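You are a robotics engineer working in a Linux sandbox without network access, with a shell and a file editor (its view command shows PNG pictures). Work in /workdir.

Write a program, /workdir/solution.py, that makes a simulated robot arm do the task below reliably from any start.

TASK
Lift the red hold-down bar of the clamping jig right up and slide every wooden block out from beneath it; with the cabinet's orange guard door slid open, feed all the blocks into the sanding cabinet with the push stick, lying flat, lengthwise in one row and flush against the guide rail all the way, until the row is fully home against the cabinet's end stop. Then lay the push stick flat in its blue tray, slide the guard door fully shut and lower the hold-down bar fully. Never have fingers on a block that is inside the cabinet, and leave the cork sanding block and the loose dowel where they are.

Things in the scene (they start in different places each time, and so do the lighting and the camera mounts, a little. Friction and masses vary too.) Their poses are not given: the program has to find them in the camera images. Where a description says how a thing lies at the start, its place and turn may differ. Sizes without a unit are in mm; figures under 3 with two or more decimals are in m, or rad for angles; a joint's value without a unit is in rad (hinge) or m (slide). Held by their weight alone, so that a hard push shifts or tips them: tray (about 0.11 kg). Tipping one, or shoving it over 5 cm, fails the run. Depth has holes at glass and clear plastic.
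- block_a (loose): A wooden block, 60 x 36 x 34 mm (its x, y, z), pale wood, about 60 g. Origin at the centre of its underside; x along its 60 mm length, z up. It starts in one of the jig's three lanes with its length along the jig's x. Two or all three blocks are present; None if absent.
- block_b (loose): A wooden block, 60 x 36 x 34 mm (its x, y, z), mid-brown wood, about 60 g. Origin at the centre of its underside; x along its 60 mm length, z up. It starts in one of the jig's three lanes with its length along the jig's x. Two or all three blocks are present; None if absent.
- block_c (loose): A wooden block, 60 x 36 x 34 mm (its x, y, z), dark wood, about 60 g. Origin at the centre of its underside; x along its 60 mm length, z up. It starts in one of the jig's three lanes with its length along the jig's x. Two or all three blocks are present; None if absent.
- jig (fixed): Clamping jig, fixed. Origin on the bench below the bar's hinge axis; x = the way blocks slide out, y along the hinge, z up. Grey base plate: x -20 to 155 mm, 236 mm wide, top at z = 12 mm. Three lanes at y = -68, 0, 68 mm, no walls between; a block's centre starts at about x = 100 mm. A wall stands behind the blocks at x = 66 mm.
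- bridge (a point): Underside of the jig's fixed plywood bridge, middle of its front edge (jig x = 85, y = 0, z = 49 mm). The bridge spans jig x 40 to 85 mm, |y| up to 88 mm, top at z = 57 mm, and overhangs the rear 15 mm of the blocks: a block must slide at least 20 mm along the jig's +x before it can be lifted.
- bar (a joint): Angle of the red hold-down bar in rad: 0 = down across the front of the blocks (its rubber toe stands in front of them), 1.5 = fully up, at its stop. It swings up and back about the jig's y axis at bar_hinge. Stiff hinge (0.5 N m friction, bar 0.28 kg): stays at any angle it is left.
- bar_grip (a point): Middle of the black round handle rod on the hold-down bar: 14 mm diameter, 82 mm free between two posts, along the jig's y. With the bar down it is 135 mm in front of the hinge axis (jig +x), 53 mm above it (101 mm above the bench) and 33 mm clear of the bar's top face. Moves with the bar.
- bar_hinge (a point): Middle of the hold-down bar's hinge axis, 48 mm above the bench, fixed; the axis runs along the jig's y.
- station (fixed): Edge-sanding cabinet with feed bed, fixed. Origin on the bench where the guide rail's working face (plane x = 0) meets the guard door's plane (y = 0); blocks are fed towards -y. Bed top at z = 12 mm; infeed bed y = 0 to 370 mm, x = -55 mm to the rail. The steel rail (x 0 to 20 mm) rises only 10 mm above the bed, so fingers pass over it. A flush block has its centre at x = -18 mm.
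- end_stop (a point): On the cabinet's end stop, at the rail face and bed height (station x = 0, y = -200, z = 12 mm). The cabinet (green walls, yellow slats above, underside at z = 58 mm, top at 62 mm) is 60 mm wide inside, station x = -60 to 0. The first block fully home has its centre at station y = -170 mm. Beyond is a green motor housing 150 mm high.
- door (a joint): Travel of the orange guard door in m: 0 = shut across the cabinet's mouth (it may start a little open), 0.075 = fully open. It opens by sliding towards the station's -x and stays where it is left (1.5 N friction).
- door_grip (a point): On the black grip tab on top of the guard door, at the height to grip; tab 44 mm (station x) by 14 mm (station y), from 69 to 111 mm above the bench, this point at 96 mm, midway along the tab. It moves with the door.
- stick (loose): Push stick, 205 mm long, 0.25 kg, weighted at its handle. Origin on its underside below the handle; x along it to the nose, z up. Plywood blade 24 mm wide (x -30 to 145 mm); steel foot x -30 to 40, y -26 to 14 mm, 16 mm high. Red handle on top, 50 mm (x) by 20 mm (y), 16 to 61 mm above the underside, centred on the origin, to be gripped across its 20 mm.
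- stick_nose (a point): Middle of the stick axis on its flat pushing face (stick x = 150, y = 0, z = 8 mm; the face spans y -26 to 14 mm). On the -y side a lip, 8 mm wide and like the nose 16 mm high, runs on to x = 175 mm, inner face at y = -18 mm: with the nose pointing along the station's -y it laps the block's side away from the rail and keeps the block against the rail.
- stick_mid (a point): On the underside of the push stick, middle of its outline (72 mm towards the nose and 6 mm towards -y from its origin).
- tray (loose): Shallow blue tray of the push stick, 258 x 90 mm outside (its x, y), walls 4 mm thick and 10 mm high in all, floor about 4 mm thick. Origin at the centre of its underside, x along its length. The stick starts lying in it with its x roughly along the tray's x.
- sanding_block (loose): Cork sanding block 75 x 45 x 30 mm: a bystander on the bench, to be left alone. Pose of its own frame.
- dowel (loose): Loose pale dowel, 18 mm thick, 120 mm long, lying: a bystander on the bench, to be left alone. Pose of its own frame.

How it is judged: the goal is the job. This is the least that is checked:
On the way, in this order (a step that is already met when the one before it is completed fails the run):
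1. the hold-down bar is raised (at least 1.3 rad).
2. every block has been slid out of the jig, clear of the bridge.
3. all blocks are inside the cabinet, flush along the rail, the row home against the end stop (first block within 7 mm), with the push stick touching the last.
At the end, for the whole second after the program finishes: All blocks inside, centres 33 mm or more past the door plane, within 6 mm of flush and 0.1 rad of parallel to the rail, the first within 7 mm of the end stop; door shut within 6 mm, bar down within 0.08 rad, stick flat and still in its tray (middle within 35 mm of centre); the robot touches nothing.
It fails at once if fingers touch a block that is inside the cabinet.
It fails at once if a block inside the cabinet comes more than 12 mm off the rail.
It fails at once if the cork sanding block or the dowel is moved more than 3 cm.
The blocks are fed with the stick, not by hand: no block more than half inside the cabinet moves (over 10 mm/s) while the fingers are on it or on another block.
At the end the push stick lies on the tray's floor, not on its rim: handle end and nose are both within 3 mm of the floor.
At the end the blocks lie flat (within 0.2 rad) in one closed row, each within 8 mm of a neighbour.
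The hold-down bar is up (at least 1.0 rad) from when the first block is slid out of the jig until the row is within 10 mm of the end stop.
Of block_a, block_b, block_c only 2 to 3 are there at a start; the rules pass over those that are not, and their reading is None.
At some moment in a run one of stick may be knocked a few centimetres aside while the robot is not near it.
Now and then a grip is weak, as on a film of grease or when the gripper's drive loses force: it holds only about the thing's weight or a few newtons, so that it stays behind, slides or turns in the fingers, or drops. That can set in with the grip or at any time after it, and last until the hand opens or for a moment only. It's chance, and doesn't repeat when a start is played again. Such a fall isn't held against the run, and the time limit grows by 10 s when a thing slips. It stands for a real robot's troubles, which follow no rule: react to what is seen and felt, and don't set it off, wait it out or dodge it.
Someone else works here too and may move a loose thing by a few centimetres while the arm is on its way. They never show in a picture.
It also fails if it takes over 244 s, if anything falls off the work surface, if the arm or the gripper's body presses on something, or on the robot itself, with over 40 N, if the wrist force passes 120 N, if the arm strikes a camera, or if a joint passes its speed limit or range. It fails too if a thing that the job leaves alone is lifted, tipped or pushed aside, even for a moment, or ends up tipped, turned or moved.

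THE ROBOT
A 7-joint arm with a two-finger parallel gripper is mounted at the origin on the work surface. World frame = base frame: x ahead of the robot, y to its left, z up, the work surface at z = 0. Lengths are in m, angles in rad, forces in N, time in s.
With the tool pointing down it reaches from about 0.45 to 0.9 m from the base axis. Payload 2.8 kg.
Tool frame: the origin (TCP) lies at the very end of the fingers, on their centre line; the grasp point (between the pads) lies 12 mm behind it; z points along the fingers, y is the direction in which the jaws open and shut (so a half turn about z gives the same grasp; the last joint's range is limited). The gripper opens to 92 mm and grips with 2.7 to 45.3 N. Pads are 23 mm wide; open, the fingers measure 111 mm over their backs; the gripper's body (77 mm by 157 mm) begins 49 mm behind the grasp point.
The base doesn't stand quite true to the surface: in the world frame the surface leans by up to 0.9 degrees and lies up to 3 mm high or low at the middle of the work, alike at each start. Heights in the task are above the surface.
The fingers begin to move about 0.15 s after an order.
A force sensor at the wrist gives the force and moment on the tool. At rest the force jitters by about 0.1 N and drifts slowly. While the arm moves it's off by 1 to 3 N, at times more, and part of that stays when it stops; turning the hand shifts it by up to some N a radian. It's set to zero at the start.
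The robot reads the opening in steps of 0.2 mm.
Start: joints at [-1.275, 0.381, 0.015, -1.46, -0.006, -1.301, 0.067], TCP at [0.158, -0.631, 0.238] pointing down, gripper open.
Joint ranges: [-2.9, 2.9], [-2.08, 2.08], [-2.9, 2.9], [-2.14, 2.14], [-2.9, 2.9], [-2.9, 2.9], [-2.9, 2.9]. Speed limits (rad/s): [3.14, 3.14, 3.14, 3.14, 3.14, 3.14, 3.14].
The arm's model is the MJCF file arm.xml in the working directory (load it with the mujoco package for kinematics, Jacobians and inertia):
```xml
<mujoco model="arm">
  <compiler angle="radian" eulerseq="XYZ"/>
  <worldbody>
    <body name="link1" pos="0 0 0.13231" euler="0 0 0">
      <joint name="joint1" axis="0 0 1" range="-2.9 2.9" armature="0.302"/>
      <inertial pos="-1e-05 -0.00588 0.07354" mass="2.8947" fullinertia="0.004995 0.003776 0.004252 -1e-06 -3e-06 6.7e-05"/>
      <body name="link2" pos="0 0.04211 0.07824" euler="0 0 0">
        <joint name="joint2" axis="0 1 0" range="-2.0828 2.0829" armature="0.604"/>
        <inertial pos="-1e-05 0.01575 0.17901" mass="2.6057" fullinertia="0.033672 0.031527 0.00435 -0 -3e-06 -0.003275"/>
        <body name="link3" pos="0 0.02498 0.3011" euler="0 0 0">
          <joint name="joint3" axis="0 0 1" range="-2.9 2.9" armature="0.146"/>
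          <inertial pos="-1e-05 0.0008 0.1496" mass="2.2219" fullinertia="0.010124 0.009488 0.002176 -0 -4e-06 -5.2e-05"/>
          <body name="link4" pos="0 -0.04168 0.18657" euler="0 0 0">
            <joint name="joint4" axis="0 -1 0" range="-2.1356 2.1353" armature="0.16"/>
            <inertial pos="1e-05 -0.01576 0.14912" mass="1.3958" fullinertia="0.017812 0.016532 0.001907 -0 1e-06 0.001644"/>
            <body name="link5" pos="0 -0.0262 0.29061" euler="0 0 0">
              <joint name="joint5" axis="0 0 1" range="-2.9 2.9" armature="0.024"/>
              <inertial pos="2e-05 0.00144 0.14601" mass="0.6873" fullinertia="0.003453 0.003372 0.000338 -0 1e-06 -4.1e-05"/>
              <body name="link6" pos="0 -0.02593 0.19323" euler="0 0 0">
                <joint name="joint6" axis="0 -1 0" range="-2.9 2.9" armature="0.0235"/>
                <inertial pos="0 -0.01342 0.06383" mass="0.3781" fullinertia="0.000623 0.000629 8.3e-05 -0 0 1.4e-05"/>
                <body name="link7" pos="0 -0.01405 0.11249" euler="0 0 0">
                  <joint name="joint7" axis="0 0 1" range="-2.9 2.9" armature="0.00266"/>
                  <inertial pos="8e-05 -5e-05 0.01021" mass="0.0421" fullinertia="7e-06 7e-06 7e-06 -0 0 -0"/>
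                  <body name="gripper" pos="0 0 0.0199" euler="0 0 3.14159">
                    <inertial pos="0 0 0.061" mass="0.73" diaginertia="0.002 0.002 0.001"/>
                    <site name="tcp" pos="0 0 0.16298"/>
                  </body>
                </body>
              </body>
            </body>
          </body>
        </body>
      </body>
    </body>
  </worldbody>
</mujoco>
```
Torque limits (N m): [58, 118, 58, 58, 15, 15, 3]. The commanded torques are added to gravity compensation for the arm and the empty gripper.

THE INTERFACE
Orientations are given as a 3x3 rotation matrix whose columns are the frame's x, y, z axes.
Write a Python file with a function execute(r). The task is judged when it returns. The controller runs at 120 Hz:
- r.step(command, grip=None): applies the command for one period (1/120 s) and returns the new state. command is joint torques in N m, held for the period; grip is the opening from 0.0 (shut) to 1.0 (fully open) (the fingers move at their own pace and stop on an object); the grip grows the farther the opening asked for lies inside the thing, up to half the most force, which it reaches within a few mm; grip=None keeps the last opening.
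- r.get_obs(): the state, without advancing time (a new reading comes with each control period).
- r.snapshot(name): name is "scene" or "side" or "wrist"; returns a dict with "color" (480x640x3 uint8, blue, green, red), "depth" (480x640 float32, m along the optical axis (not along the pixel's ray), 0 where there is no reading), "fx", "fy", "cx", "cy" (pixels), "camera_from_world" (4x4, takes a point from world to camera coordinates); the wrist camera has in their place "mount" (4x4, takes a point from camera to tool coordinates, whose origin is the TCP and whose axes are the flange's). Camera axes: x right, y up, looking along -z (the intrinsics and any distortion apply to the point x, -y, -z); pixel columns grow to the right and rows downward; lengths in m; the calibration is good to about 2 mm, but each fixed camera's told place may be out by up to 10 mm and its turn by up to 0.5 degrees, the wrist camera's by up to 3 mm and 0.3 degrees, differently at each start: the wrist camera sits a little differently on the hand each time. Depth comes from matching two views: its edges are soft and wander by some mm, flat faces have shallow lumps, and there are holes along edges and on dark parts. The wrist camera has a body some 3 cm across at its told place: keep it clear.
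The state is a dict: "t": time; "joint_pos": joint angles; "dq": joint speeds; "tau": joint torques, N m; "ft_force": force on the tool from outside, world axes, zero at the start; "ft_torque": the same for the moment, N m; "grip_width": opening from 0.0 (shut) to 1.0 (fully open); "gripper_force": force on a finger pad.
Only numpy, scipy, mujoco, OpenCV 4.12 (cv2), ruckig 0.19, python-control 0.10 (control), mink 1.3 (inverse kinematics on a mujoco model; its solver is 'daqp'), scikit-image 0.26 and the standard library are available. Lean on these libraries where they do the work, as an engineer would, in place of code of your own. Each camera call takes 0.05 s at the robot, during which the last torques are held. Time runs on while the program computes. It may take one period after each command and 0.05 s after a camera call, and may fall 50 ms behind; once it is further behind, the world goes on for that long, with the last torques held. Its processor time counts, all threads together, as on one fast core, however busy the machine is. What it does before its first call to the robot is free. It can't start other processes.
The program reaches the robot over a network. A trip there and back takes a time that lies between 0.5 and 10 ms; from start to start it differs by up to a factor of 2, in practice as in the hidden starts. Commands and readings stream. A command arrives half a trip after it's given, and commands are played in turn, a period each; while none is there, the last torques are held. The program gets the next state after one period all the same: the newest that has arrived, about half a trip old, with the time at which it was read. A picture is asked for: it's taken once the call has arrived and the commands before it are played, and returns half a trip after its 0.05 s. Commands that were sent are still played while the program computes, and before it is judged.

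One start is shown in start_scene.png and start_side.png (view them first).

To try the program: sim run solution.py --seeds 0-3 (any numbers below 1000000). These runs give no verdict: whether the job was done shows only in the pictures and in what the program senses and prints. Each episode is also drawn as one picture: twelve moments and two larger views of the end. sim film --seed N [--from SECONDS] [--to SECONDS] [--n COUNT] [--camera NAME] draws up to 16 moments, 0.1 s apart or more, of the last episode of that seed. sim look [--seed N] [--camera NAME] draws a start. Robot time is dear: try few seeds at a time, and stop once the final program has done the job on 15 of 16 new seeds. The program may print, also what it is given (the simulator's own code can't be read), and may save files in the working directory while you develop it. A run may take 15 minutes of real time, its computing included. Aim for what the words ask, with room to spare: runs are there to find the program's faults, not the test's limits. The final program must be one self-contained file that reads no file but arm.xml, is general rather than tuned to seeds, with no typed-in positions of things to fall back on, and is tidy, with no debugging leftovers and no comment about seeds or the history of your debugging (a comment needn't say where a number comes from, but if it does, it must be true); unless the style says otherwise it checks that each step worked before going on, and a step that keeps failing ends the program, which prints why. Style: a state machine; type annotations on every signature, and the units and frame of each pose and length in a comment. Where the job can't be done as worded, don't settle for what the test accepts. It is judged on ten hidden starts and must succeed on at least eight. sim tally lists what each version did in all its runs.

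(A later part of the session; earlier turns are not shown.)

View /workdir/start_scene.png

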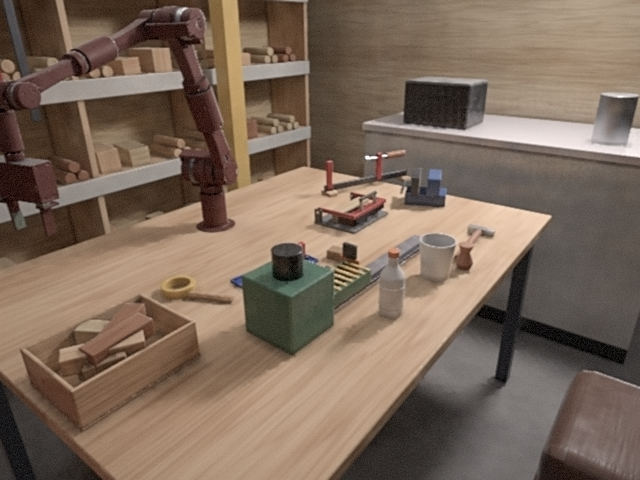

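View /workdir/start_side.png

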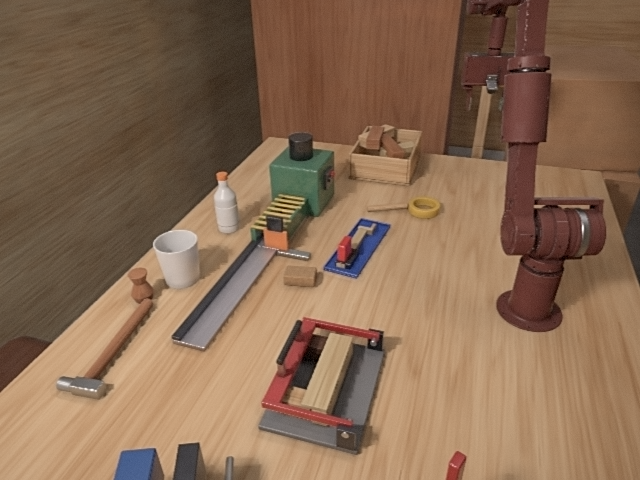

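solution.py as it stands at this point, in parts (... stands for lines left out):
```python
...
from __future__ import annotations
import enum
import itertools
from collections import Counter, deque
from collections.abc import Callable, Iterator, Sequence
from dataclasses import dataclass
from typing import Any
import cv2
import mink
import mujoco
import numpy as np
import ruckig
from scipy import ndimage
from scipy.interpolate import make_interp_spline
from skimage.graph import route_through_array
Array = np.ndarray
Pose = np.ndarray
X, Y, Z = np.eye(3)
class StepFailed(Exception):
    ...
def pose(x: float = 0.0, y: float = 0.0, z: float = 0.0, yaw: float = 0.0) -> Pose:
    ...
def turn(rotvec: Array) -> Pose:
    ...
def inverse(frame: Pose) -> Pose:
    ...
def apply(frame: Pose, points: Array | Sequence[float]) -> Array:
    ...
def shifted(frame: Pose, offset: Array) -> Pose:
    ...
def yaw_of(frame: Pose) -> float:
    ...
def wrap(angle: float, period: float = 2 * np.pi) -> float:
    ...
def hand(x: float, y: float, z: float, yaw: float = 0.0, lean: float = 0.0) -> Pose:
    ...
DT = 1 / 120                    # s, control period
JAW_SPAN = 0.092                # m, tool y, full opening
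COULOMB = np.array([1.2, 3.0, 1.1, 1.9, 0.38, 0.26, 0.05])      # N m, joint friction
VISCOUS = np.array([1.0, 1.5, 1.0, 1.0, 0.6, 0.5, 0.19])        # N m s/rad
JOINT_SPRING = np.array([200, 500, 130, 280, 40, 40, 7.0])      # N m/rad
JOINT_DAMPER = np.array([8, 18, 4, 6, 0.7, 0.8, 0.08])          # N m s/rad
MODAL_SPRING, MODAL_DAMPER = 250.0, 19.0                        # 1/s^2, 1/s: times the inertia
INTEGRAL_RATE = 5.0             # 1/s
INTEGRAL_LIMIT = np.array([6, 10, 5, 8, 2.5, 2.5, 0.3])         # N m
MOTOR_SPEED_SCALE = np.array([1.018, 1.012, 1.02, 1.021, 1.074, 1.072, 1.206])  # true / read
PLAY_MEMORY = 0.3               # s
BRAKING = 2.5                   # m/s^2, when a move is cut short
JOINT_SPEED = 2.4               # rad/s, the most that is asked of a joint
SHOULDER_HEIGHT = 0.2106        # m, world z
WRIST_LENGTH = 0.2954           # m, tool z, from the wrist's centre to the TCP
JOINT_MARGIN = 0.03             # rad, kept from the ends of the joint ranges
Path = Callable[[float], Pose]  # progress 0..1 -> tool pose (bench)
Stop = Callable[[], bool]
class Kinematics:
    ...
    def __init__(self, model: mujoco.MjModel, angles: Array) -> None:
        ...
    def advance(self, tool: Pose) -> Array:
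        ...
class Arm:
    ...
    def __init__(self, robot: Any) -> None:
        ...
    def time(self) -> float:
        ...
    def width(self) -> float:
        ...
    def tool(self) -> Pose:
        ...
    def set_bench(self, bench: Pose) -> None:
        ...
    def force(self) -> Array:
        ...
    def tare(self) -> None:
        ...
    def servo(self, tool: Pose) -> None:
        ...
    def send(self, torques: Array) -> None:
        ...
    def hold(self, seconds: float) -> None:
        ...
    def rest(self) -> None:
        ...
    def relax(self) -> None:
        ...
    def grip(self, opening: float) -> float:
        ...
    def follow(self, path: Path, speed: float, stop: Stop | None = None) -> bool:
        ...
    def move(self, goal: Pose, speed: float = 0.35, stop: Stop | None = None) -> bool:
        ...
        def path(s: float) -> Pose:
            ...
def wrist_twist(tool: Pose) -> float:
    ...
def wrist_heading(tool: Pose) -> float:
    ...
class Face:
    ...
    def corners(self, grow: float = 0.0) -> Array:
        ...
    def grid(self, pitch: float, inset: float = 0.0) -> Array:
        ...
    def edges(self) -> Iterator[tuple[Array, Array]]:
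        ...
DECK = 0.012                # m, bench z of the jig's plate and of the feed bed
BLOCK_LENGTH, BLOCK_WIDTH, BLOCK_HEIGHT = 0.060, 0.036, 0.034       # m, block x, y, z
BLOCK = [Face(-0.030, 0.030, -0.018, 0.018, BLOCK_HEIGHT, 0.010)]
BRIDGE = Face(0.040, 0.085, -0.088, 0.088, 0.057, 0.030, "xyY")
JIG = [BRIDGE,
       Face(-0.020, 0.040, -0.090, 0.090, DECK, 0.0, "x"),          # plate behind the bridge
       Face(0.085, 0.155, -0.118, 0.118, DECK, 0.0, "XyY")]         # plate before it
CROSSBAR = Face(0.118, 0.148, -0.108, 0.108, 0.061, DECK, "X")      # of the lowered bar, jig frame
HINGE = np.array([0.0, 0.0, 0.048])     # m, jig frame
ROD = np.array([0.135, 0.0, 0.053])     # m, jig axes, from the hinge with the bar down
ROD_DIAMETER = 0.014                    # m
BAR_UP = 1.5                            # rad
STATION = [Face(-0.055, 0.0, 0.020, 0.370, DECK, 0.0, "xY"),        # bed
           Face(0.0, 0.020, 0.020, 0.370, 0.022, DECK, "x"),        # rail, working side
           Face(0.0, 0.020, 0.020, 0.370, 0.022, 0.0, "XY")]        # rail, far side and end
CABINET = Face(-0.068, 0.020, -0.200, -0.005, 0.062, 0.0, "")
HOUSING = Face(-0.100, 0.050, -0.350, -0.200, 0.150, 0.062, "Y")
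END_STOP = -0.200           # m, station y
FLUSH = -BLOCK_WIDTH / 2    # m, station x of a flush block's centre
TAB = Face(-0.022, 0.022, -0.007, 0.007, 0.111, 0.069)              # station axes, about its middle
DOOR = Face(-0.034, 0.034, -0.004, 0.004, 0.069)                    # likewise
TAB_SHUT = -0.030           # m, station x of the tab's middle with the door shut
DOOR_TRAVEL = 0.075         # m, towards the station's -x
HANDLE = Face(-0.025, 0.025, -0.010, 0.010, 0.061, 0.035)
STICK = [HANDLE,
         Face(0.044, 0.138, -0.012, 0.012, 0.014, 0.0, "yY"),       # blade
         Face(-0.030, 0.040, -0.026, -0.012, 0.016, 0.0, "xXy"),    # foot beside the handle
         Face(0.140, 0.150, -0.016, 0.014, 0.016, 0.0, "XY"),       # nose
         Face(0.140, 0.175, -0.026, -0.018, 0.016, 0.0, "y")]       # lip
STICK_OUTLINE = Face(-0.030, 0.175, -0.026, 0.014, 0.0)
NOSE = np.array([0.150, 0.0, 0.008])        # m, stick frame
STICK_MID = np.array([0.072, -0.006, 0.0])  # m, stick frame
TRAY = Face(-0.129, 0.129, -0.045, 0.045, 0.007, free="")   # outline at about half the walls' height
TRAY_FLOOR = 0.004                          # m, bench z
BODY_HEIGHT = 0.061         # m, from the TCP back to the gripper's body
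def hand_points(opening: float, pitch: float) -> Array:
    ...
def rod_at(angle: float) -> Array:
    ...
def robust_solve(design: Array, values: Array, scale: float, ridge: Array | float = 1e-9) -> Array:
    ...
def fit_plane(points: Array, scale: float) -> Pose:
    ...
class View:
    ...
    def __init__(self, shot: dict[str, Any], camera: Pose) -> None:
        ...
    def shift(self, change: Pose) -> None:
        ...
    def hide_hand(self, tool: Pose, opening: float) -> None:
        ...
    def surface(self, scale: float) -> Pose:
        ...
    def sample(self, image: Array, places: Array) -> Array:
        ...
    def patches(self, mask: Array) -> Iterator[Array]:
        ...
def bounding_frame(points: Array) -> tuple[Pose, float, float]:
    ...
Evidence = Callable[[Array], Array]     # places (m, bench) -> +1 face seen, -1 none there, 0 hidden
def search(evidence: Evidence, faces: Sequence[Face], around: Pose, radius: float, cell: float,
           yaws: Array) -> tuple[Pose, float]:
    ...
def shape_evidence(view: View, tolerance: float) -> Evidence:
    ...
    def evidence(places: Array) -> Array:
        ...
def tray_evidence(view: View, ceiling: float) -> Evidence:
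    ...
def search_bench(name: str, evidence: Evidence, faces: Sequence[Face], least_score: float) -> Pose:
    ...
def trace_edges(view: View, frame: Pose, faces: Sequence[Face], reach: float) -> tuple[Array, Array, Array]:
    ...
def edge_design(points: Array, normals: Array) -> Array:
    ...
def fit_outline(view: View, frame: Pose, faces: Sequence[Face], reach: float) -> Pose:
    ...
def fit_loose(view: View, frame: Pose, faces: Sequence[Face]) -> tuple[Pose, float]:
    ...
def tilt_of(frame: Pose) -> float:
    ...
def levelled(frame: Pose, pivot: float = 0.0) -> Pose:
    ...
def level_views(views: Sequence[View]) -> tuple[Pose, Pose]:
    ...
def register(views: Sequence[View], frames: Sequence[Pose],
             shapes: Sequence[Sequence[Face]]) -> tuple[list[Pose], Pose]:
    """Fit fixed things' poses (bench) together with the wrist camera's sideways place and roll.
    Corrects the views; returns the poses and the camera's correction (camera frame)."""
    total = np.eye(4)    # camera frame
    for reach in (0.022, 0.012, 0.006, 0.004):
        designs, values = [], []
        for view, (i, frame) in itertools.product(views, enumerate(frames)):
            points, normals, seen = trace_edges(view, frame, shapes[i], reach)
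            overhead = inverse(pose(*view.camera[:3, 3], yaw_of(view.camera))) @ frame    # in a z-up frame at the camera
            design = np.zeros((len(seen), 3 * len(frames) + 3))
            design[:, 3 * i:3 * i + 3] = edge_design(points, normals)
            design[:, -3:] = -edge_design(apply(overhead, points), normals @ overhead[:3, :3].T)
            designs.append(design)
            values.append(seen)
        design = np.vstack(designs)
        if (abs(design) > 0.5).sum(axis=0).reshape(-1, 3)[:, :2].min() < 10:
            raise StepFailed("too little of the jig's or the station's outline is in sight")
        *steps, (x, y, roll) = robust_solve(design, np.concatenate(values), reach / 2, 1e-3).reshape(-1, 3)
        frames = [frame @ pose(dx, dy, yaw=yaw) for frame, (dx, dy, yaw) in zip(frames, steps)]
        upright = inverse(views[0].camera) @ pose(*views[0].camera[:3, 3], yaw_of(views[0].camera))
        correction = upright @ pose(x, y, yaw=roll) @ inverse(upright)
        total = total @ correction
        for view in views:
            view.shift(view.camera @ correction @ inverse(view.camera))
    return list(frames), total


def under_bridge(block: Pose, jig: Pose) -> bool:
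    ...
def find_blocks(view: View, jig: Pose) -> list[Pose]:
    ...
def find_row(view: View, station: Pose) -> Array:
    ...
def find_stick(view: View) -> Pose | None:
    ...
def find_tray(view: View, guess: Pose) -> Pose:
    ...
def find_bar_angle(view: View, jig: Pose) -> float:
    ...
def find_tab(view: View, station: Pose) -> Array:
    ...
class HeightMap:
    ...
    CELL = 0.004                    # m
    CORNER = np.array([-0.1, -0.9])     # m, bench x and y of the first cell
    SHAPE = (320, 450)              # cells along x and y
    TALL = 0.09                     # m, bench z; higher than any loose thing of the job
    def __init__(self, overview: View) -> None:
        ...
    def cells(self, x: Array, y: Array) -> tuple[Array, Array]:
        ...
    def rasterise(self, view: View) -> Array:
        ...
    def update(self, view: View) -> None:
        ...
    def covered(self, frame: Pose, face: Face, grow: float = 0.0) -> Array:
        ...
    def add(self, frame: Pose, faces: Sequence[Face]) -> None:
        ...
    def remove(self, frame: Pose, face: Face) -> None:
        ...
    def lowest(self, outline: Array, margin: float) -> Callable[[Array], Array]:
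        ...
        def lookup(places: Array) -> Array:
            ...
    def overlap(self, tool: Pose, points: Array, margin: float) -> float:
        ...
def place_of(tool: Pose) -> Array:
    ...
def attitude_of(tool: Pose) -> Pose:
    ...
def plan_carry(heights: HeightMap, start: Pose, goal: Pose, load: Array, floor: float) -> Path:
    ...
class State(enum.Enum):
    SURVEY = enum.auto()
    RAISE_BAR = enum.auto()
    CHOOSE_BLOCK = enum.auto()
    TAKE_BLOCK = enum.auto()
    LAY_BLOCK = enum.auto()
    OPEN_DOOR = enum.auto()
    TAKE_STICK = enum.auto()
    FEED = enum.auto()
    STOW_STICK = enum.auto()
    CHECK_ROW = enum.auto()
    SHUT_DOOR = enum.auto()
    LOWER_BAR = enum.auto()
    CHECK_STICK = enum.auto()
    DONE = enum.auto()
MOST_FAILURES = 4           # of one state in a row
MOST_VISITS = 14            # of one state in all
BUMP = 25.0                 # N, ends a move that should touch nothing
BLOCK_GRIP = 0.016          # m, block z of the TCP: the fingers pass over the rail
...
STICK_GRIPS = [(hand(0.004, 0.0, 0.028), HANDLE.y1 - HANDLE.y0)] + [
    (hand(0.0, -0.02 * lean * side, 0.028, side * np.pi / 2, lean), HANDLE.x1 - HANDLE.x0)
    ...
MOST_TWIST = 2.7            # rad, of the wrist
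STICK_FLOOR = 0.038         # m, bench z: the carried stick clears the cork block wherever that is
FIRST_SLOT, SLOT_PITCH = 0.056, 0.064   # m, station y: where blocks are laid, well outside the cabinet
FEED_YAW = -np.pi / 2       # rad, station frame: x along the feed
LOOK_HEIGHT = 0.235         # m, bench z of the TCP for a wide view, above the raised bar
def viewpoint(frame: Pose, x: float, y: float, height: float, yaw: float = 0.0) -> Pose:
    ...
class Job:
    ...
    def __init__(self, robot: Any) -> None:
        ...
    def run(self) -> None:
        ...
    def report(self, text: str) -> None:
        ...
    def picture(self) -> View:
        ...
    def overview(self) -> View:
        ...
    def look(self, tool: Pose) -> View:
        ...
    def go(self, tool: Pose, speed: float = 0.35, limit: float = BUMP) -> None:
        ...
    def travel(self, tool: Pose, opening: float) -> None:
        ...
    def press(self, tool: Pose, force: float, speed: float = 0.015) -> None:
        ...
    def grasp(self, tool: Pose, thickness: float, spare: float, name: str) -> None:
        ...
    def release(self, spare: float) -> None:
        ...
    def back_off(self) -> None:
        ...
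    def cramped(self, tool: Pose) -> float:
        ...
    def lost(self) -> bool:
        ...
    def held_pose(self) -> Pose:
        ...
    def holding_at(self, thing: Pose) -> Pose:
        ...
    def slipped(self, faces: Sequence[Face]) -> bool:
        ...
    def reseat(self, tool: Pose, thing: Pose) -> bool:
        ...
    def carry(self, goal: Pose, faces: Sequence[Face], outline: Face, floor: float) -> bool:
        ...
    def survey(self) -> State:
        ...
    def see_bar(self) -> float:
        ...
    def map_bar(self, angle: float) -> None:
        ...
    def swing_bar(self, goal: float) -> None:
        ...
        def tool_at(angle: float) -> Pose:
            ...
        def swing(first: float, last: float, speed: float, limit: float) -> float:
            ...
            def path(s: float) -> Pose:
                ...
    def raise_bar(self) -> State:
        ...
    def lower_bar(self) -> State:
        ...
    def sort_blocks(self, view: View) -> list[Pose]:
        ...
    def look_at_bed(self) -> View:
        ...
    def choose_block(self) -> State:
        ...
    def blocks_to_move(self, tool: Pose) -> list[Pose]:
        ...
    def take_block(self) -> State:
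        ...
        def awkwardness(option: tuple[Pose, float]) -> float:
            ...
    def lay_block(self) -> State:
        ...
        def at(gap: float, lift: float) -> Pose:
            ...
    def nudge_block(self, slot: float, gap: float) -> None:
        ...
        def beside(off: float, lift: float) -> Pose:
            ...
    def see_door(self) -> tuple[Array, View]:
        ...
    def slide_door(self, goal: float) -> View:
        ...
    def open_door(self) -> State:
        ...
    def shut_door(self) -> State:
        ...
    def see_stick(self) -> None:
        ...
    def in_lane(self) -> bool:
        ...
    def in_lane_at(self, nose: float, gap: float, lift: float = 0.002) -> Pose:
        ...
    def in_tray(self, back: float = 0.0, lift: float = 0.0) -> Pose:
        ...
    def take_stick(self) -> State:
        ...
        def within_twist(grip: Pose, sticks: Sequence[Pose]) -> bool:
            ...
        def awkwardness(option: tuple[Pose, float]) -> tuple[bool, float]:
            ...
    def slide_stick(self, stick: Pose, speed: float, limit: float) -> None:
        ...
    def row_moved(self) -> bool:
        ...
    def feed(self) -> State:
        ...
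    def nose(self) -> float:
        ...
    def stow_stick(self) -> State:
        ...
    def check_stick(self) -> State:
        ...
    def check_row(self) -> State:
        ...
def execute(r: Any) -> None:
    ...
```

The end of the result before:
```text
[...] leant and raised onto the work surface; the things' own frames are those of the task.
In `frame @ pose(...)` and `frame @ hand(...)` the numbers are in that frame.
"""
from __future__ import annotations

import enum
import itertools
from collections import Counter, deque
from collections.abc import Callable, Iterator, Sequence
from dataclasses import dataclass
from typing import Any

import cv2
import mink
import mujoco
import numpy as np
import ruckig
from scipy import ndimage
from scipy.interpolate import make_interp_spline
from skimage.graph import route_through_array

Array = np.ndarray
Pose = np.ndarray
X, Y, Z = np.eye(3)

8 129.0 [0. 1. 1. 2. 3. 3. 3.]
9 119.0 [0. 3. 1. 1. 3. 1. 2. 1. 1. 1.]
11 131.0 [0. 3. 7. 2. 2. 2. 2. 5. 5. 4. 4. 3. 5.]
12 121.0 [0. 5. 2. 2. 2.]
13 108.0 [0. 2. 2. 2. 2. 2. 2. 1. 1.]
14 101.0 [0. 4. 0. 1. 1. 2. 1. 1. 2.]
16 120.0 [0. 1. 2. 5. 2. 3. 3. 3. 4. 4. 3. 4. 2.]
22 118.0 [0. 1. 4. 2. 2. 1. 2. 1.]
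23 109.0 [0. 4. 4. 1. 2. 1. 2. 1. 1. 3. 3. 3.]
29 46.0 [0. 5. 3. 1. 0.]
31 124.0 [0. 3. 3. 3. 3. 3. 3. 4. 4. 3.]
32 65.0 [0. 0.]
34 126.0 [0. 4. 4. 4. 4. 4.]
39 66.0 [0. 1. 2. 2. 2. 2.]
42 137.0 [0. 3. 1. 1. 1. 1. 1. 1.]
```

```bash
cd /workdir; sed -i 's/# in a z-up frame at the camera$/# z-up frame at the camera/' src/3_vision.py; cat src/[0-5]_*.py > solution.py; awk 'length>120' solution.py; time sim run solution.py --seeds 100-115 > final1.txt; grep -v 'printed:' final1.txt
```

```text
seed 100: ran (111.97 s, 0.61 s of it while the program computed)
  peaks (forces smoothed over 0.04 s; joint_speed as a share of its limit): {'wrist_N': 16.0, 'joint_speed': 0.58}; upsets: ['stick knocked at 16.8 s']
    19.7 s: bar at 1.50 rad.
    58.5 s: door at 75.4 mm.
    86.2 s: stick 2.1 mm off the tray's centre, 0.0 mm off its floor.
    88.4 s: row 0.5 mm from home, -0.3 mm off the rail.
    95.5 s: door at 0.8 mm.
    107.1 s: bar at 0.00 rad.
    110.5 s: stick 1.8 mm off the tray's centre, 0.0 mm off its floor.
    110.7 s: done, 2 blocks fed.
seed 101: ran (118.82 s, 0.95 s of it while the program computed)
  peaks (forces smoothed over 0.04 s; joint_speed as a share of its limit): {'wrist_N': 18.43, 'joint_speed': 0.49}; upsets: ['stick knocked at 28.0 s']
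    19.9 s: bar at 1.50 rad.
    41.4 s: LAY_BLOCK failed: the thing shifted in the fingers as it was lifted.
    64.3 s: door at 76.1 mm.
    93.9 s: stick 0.4 mm off the tray's centre, 0.2 mm off its floor.
    95.8 s: row -0.1 mm from home, -0.7 mm off the rail.
    103.0 s: door at 0.8 mm.
    114.1 s: bar at 0.00 rad.
    117.3 s: stick 0.2 mm off the tray's centre, 0.2 mm off its floor.
    117.5 s: done, 2 blocks fed.
seed 102: ran (118.29 s, 0.9 s of it while the program computed)
  peaks (forces smoothed over 0.04 s; joint_speed as a share of its limit): {'wrist_N': 16.5, 'joint_speed': 0.45}; upsets: ['stick knocked at 47.9 s']
    20.3 s: bar at 1.50 rad.
    64.4 s: door at 76.2 mm.
    92.2 s: stick 3.2 mm off the tray's centre, 0.4 mm off its floor.
    94.6 s: row -0.7 mm from home, -0.2 mm off the rail.
    101.7 s: door at 0.8 mm.
    113.4 s: bar at 0.00 rad.
    116.8 s: stick 3.1 mm off the tray's centre, 0.4 mm off its floor.
    117.0 s: done, 2 blocks fed.
seed 103: ran (107.23 s, 0.57 s of it while the program computed)
  peaks (forces smoothed over 0.04 s; joint_speed as a share of its limit): {'wrist_N': 17.81, 'joint_speed': 0.51}; upsets: ['stick knocked at 30.6 s']
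    19.8 s: bar at 1.50 rad.
    55.9 s: door at 75.7 mm.
    82.4 s: stick 0.9 mm off the tray's centre, 0.1 mm off its floor.
    84.5 s: row -0.3 mm from home, -0.9 mm off the rail.
    91.5 s: door at 0.4 mm.
    102.5 s: bar at 0.00 rad.
    105.8 s: stick 1.0 mm off the tray's centre, 0.0 mm off its floor.
    105.9 s: done, 2 blocks fed.
seed 104: ran (111.82 s, 0.78 s of it while the program computed)
  peaks (forces smoothed over 0.04 s; joint_speed as a share of its limit): {'wrist_N': 18.26, 'joint_speed': 0.62}; upsets: ['stick knocked at 25.9 s']
    20.0 s: bar at 1.50 rad.
    58.2 s: door at 75.9 mm.
    86.8 s: stick 2.5 mm off the tray's centre, 0.1 mm off its floor.
    88.8 s: row 0.1 mm from home, -0.2 mm off the rail.
    95.8 s: door at 0.7 mm.
    107.3 s: bar at 0.00 rad.
    110.3 s: stick 2.2 mm off the tray's centre, 0.1 mm off its floor.
    110.5 s: done, 2 blocks fed.
seed 105: ran (126.21 s, 0.81 s of it while the program computed)
  peaks (forces smoothed over 0.04 s; joint_speed as a share of its limit): {'wrist_N': 18.73, 'joint_speed': 0.56}; upsets: ['stick knocked at 41.1 s']
    20.0 s: bar at 1.51 rad.
    75.1 s: door at 76.2 mm.
    100.3 s: stick 0.7 mm off the tray's centre, 0.3 mm off its floor.
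    102.5 s: row -0.4 mm from home, 0.4 mm off the rail.
    109.5 s: door at 0.7 mm.
    121.5 s: bar at -0.00 rad.
    124.7 s: stick 1.0 mm off the tray's centre, 0.3 mm off its floor.
    124.9 s: done, 3 blocks fed.
seed 106: ran (117.16 s, 0.69 s of it while the program computed)
  peaks (forces smoothed over 0.04 s; joint_speed as a share of its limit): {'wrist_N': 14.3, 'joint_speed': 0.53}; upsets: ['stick knocked at 45.5 s']
    19.8 s: bar at 1.50 rad.
    40.3 s: TAKE_BLOCK failed: the thing has slipped out of the fingers.
    65.6 s: door at 76.1 mm.
    91.6 s: stick 1.1 mm off the tray's centre, 0.3 mm off its floor.
    93.7 s: row -0.3 mm from home, -0.5 mm off the rail.
    100.8 s: door at 0.6 mm.
    112.4 s: bar at 0.00 rad.
    115.7 s: stick 1.1 mm off the tray's centre, 0.2 mm off its floor.
    115.8 s: done, 2 blocks fed.
seed 107: ran (126.64 s, 0.87 s of it while the program computed)
  peaks (forces smoothed over 0.04 s; joint_speed as a share of its limit): {'wrist_N': 16.14, 'joint_speed': 0.5}; upsets: ['stick knocked at 16.4 s']
    20.1 s: bar at 1.50 rad.
    74.3 s: door at 76.8 mm.
    100.8 s: stick 3.5 mm off the tray's centre, 0.3 mm off its floor.
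    103.0 s: row -0.2 mm from home, -0.7 mm off the rail.
    110.0 s: door at 0.8 mm.
    121.9 s: bar at 0.00 rad.
    125.2 s: stick 3.1 mm off the tray's centre, 0.3 mm off its floor.
    125.3 s: done, 3 blocks fed.
seed 108: ran (117.31 s, 0.79 s of it while the program computed)
  peaks (forces smoothed over 0.04 s; joint_speed as a share of its limit): {'wrist_N': 17.51, 'joint_speed': 0.63}; upsets: ['stick knocked at 30.8 s']
    19.7 s: bar at 1.50 rad.
    64.1 s: door at 75.4 mm.
    91.8 s: stick 2.9 mm off the tray's centre, 0.0 mm off its floor.
    94.0 s: row -0.6 mm from home, -0.7 mm off the rail.
    101.0 s: door at 0.5 mm.
    112.5 s: bar at 0.00 rad.
    115.9 s: stick 3.0 mm off the tray's centre, 0.0 mm off its floor.
    116.0 s: done, 2 blocks fed.
seed 109: ran (117.23 s, 0.63 s of it while the program computed)
  peaks (forces smoothed over 0.04 s; joint_speed as a share of its limit): {'wrist_N': 17.21, 'joint_speed': 0.55}
    20.0 s: bar at 1.50 rad.
    64.7 s: door at 75.7 mm.
    91.4 s: stick 1.0 mm off the tray's centre, 0.2 mm off its floor.
    93.6 s: row 0.5 mm from home, -0.2 mm off the rail.
    100.7 s: door at 0.6 mm.
    112.4 s: bar at -0.00 rad.
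    115.8 s: stick 1.1 mm off the tray's centre, 0.2 mm off its floor.
    115.9 s: done, 2 blocks fed.
seed 110: ran (125.51 s, 0.69 s of it while the program computed)
  peaks (forces smoothed over 0.04 s; joint_speed as a share of its limit): {'wrist_N': 18.14, 'joint_speed': 0.5}; upsets: ['stick knocked at 35.5 s']
    20.0 s: bar at 1.51 rad.
    73.0 s: door at 76.1 mm.
    99.7 s: stick 0.4 mm off the tray's centre, 0.4 mm off its floor.
    101.8 s: row 0.3 mm from home, -0.6 mm off the rail.
    109.0 s: door at 0.3 mm.
    120.6 s: bar at -0.00 rad.
    124.1 s: stick 0.6 mm off the tray's centre, 0.3 mm off its floor.
    124.2 s: done, 3 blocks fed.
seed 111: ran (115.24 s, 0.62 s of it while the program computed)
  peaks (forces smoothed over 0.04 s; joint_speed as a share of its limit): {'wrist_N': 18.19, 'joint_speed': 0.55}; upsets: ['stick knocked at 21.2 s']
    19.5 s: bar at 1.50 rad.
    40.8 s: LAY_BLOCK failed: the thing shifted in the fingers as it was lifted.
    62.9 s: door at 75.8 mm.
    89.6 s: stick 0.2 mm off the tray's centre, 0.2 mm off its floor.
    91.8 s: row -0.3 mm from home, -0.4 mm off the rail.
    98.9 s: door at 0.9 mm.
    110.4 s: bar at -0.00 rad.
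    113.8 s: stick 0.1 mm off the tray's centre, 0.1 mm off its floor.
    113.9 s: done, 2 blocks fed.
seed 112: ran (133.9 s, 0.91 s of it while the program computed)
  peaks (forces smoothed over 0.04 s; joint_speed as a share of its limit): {'wrist_N': 18.12, 'joint_speed': 0.52}; upsets: ['stick knocked at 28.7 s']
    20.1 s: bar at 1.50 rad.
    41.0 s: TAKE_BLOCK failed: the thing has slipped out of the fingers.
    81.0 s: door at 75.9 mm.
    108.0 s: stick 2.4 mm off the tray's centre, 0.1 mm off its floor.
    110.3 s: row -0.7 mm from home, -0.8 mm off the rail.
    117.4 s: door at 0.8 mm.
    129.0 s: bar at 0.00 rad.
    132.4 s: stick 2.3 mm off the tray's centre, 0.1 mm off its floor.
    132.6 s: done, 3 blocks fed.
seed 113: ran (122.01 s, 0.74 s of it while the program computed)
  peaks (forces smoothed over 0.04 s; joint_speed as a share of its limit): {'wrist_N': 17.33, 'joint_speed': 0.49}
    19.8 s: bar at 1.51 rad.
    70.2 s: door at 75.5 mm.
    96.5 s: stick 0.5 mm off the tray's centre, 0.3 mm off its floor.
    98.7 s: row -0.1 mm from home, -0.0 mm off the rail.
    105.8 s: door at 0.6 mm.
    117.2 s: bar at 0.00 rad.
    120.6 s: stick 0.5 mm off the tray's centre, 0.3 mm off its floor.
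    120.7 s: done, 3 blocks fed.
seed 114: ran (113.28 s, 1.0 s of it while the program computed)
  peaks (forces smoothed over 0.04 s; joint_speed as a share of its limit): {'wrist_N': 17.54, 'joint_speed': 0.45}; upsets: ['stick knocked at 44.8 s']
    19.8 s: bar at 1.50 rad.
    59.8 s: door at 75.8 mm.
    87.4 s: stick 3.4 mm off the tray's centre, 0.2 mm off its floor.
    89.9 s: row 0.2 mm from home, -0.8 mm off the rail.
    97.0 s: door at 0.8 mm.
    108.3 s: bar at 0.00 rad.
    111.8 s: stick 3.3 mm off the tray's centre, 0.3 mm off its floor.
    112.0 s: done, 2 blocks fed.
seed 115: ran (130.72 s, 0.64 s of it while the program computed)
  peaks (forces smoothed over 0.04 s; joint_speed as a share of its limit): {'wrist_N': 18.45, 'joint_speed': 0.53}; upsets: ['stick knocked at 7.9 s']
    20.0 s: bar at 1.50 rad.
    74.8 s: door at 76.2 mm.
    105.0 s: stick 3.8 mm off the tray's centre, 0.1 mm off its floor.
    107.0 s: row -0.3 mm from home, -1.0 mm off the rail.
    114.2 s: door at 0.4 mm.
    126.0 s: bar at 0.00 rad.
    129.2 s: stick 4.2 mm off the tray's centre, 0.0 mm off its floor.
    129.4 s: done, 3 blocks fed.
seed 100 drawn, picture: /workdir/pics/film_84_100.png
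seed 101 drawn, picture: /workdir/pics/film_84_101.png
seed 102 drawn, picture: /workdir/pics/film_84_102.png
seed 103 drawn, picture: /workdir/pics/film_84_103.png
seed 104 drawn, picture: /workdir/pics/film_84_104.png
seed 105 drawn, picture: /workdir/pics/film_84_105.png
seed 106 drawn, picture: /workdir/pics/film_84_106.png
seed 107 drawn, picture: /workdir/pics/film_84_107.png
seed 108 drawn, picture: /workdir/pics/film_84_108.png
seed 109 drawn, picture: /workdir/pics/film_84_109.png
seed 110 drawn, picture: /workdir/pics/film_84_110.png
seed 111 drawn, picture: /workdir/pics/film_84_111.png
seed 112 drawn, picture: /workdir/pics/film_84_112.png
seed 113 drawn, picture: /workdir/pics/film_84_113.png
seed 114 drawn, picture: /workdir/pics/film_84_114.png
seed 115 drawn, picture: /workdir/pics/film_84_115.png
16 run

real	21m1.515s
user	0m0.052s
sys	0m0.016s
```

```bash
cd /workdir; for s in $(seq 100 115); do sim look --seed $s --camera side; done | awk '{print $2}' > looks.txt; python - <<'E'
import cv2,numpy as np
o=[]
for s,p in zip(range(100,116),open('looks.txt').read().split()):
    a=cv2.imread(p);b=cv2.resize(cv2.imread(f'pics/film_84_{s}.png')[675:,600:],(640,480))
    o.append(cv2.putText(np.hstack([a[110:470,30:470],b[110:470,30:470]]),str(s),(5,25),0,.8,(0,255,0),2))
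for f,k in(('m.png',0),('m2.png',8)): cv2.imwrite(f,np.vstack([np.hstack(o[i:i+2]) for i in range(k,k+8,2)]))
E
sim tally | tail -30; grep -n -i 'seed\|pickle\|open(' solution.py
```

View /workdir/m.png

View /workdir/m2.png

```text
versions 1-8: 50 runs
version 9, dbg.py: 8 runs, on seeds 8-9,11-12,22,31-32,42; peak wrist force 18 N, highest fall 0 mm, largest shift of a thing to be left alone 0 mm
version 10, dbg15495.py: 1 runs, on seeds 14; peak wrist force 14 N, highest fall 13 mm, largest shift of a thing to be left alone 0 mm
version 11, dbg15497.py: 1 runs, on seeds 16; peak wrist force 18 N, highest fall 17 mm, largest shift of a thing to be left alone 0 mm
version 12, dbg15494.py: 1 runs, on seeds 13; peak wrist force 18 N, highest fall 34 mm, largest shift of a thing to be left alone 0 mm
version 13, dbg15496.py: 1 runs, on seeds 42; peak wrist force 18 N, highest fall 0 mm, largest shift of a thing to be left alone 0 mm
version 14, dbg25109.py: 1 runs, on seeds 12; peak wrist force 18 N, highest fall 23 mm, largest shift of a thing to be left alone 0 mm
version 15, dbg25108.py: 1 runs, on seeds 39; peak wrist force 16 N, highest fall 11 mm, largest shift of a thing to be left alone 0 mm
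version 16, dbg25106.py: 1 runs, on seeds 14; peak wrist force 14 N, highest fall 0 mm, largest shift of a thing to be left alone 0 mm
version 17, dbg25107.py: 1 runs, on seeds 23; peak wrist force 18 N, highest fall 8 mm, largest shift of a thing to be left alone 0 mm
version 18, dbg1810.py: 1 runs, on seeds 29; peak wrist force 18 N, highest fall 0 mm, largest shift of a thing to be left alone 0 mm
version 19, dbg1811.py: 1 runs, on seeds 34; peak wrist force 17 N, highest fall 0 mm, largest shift of a thing to be left alone 0 mm
version 20, solution.py as it stands: 16 runs, on seeds 100-115; peak wrist force 19 N, highest fall 0 mm, largest shift of a thing to be left alone 0 mm
```

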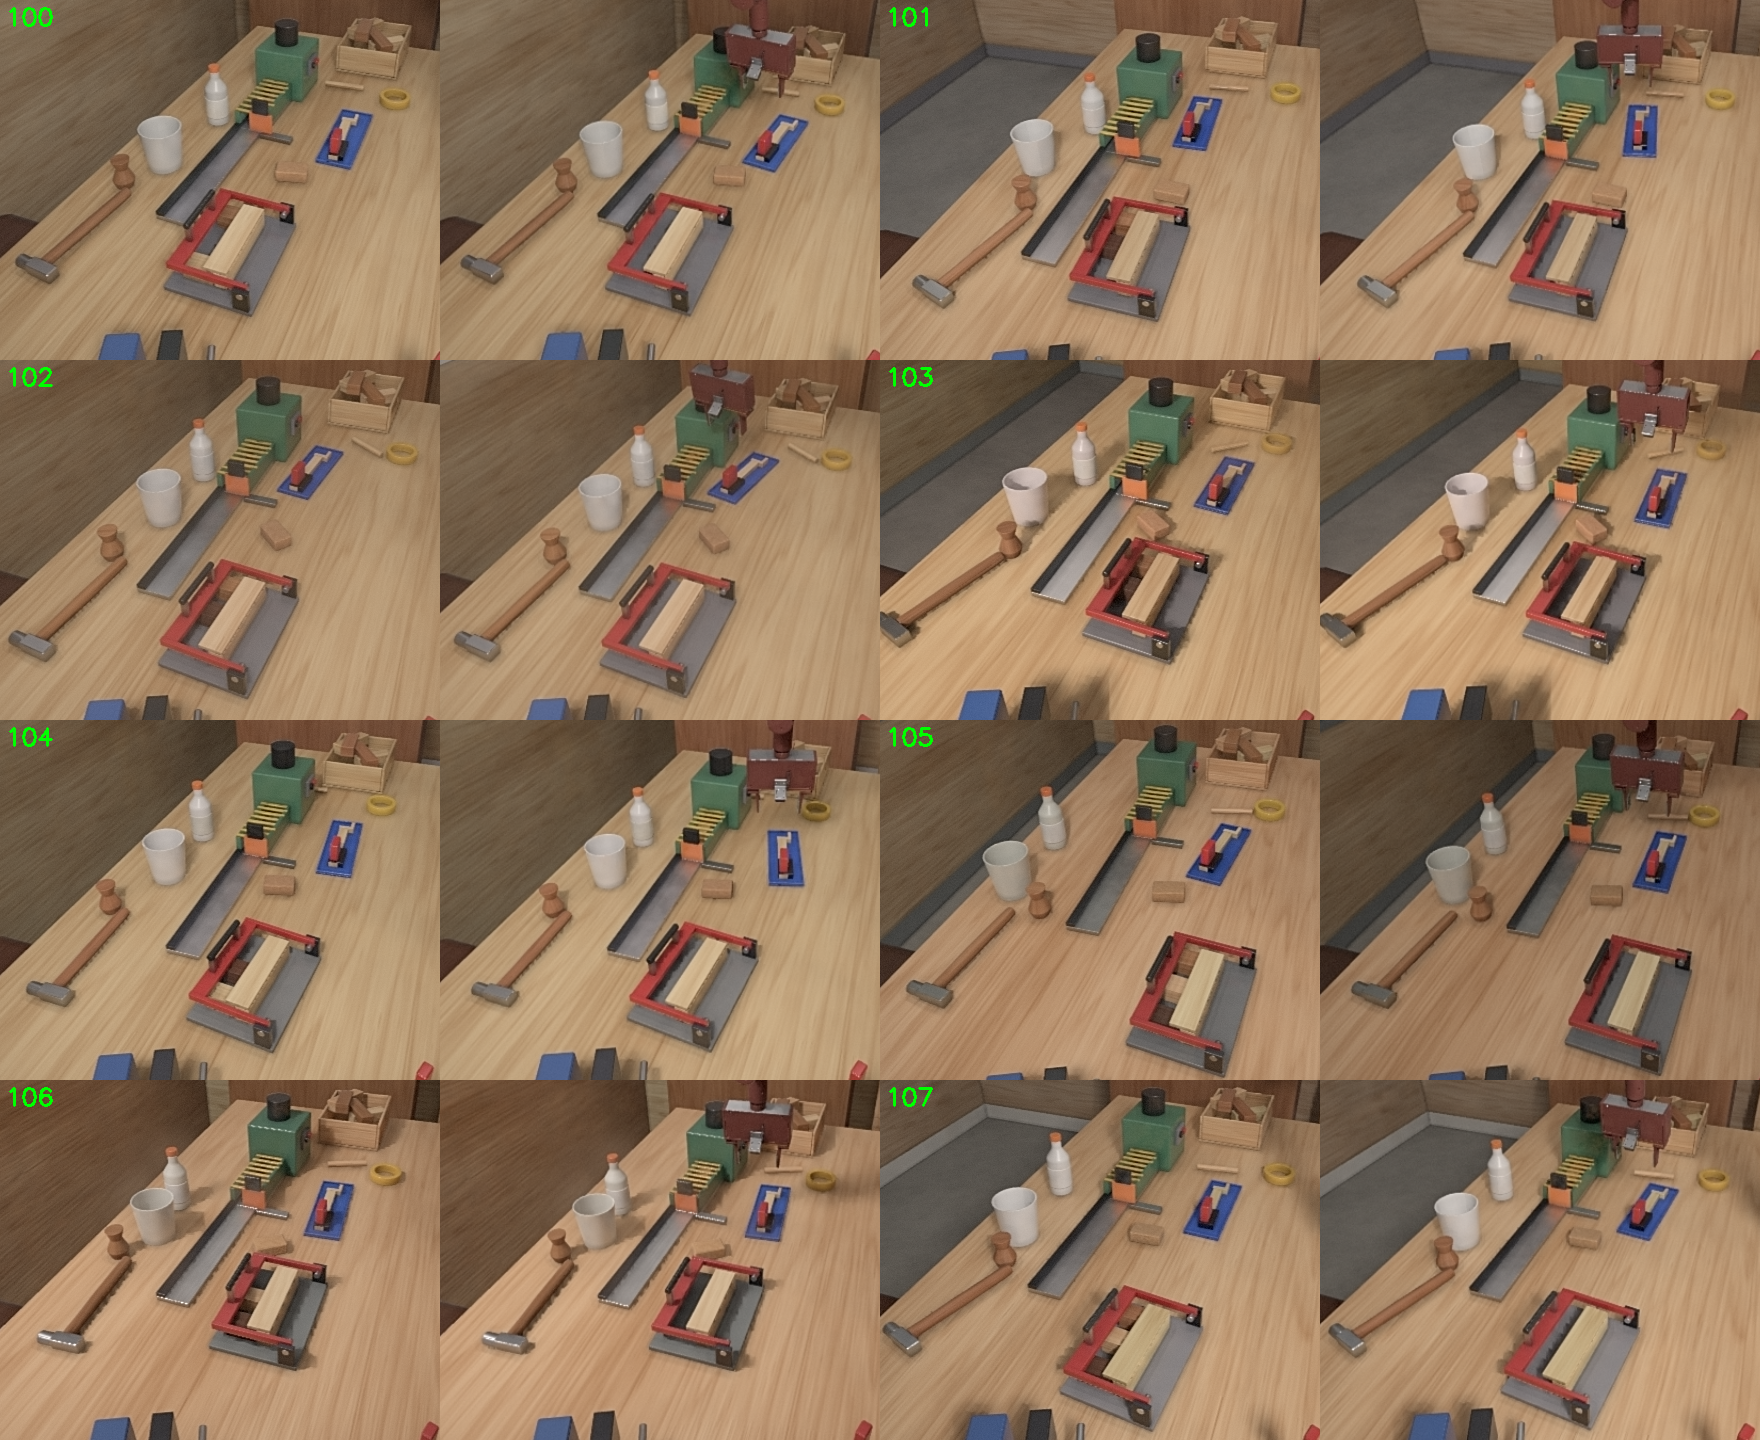

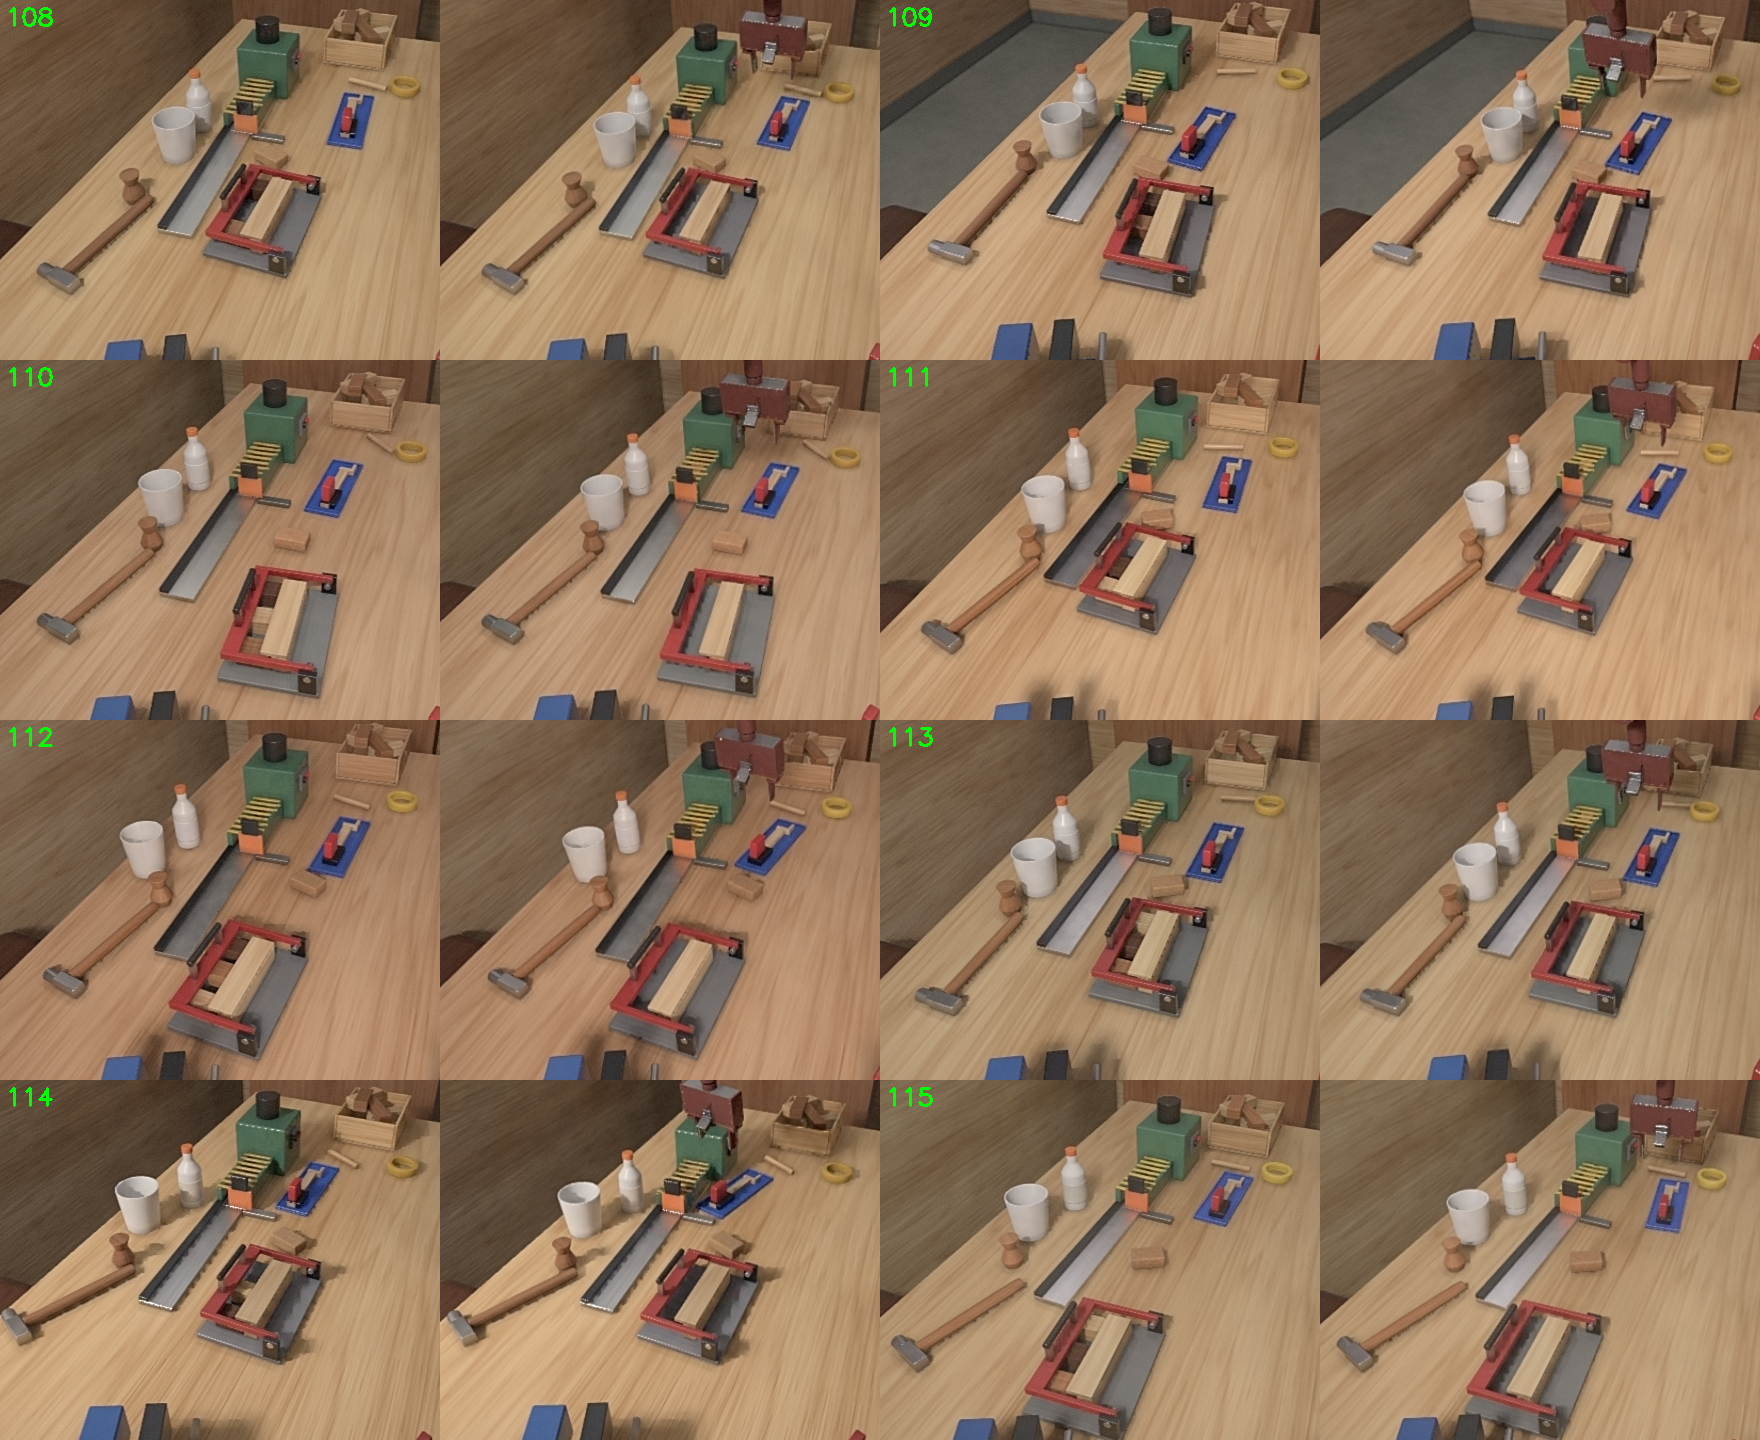

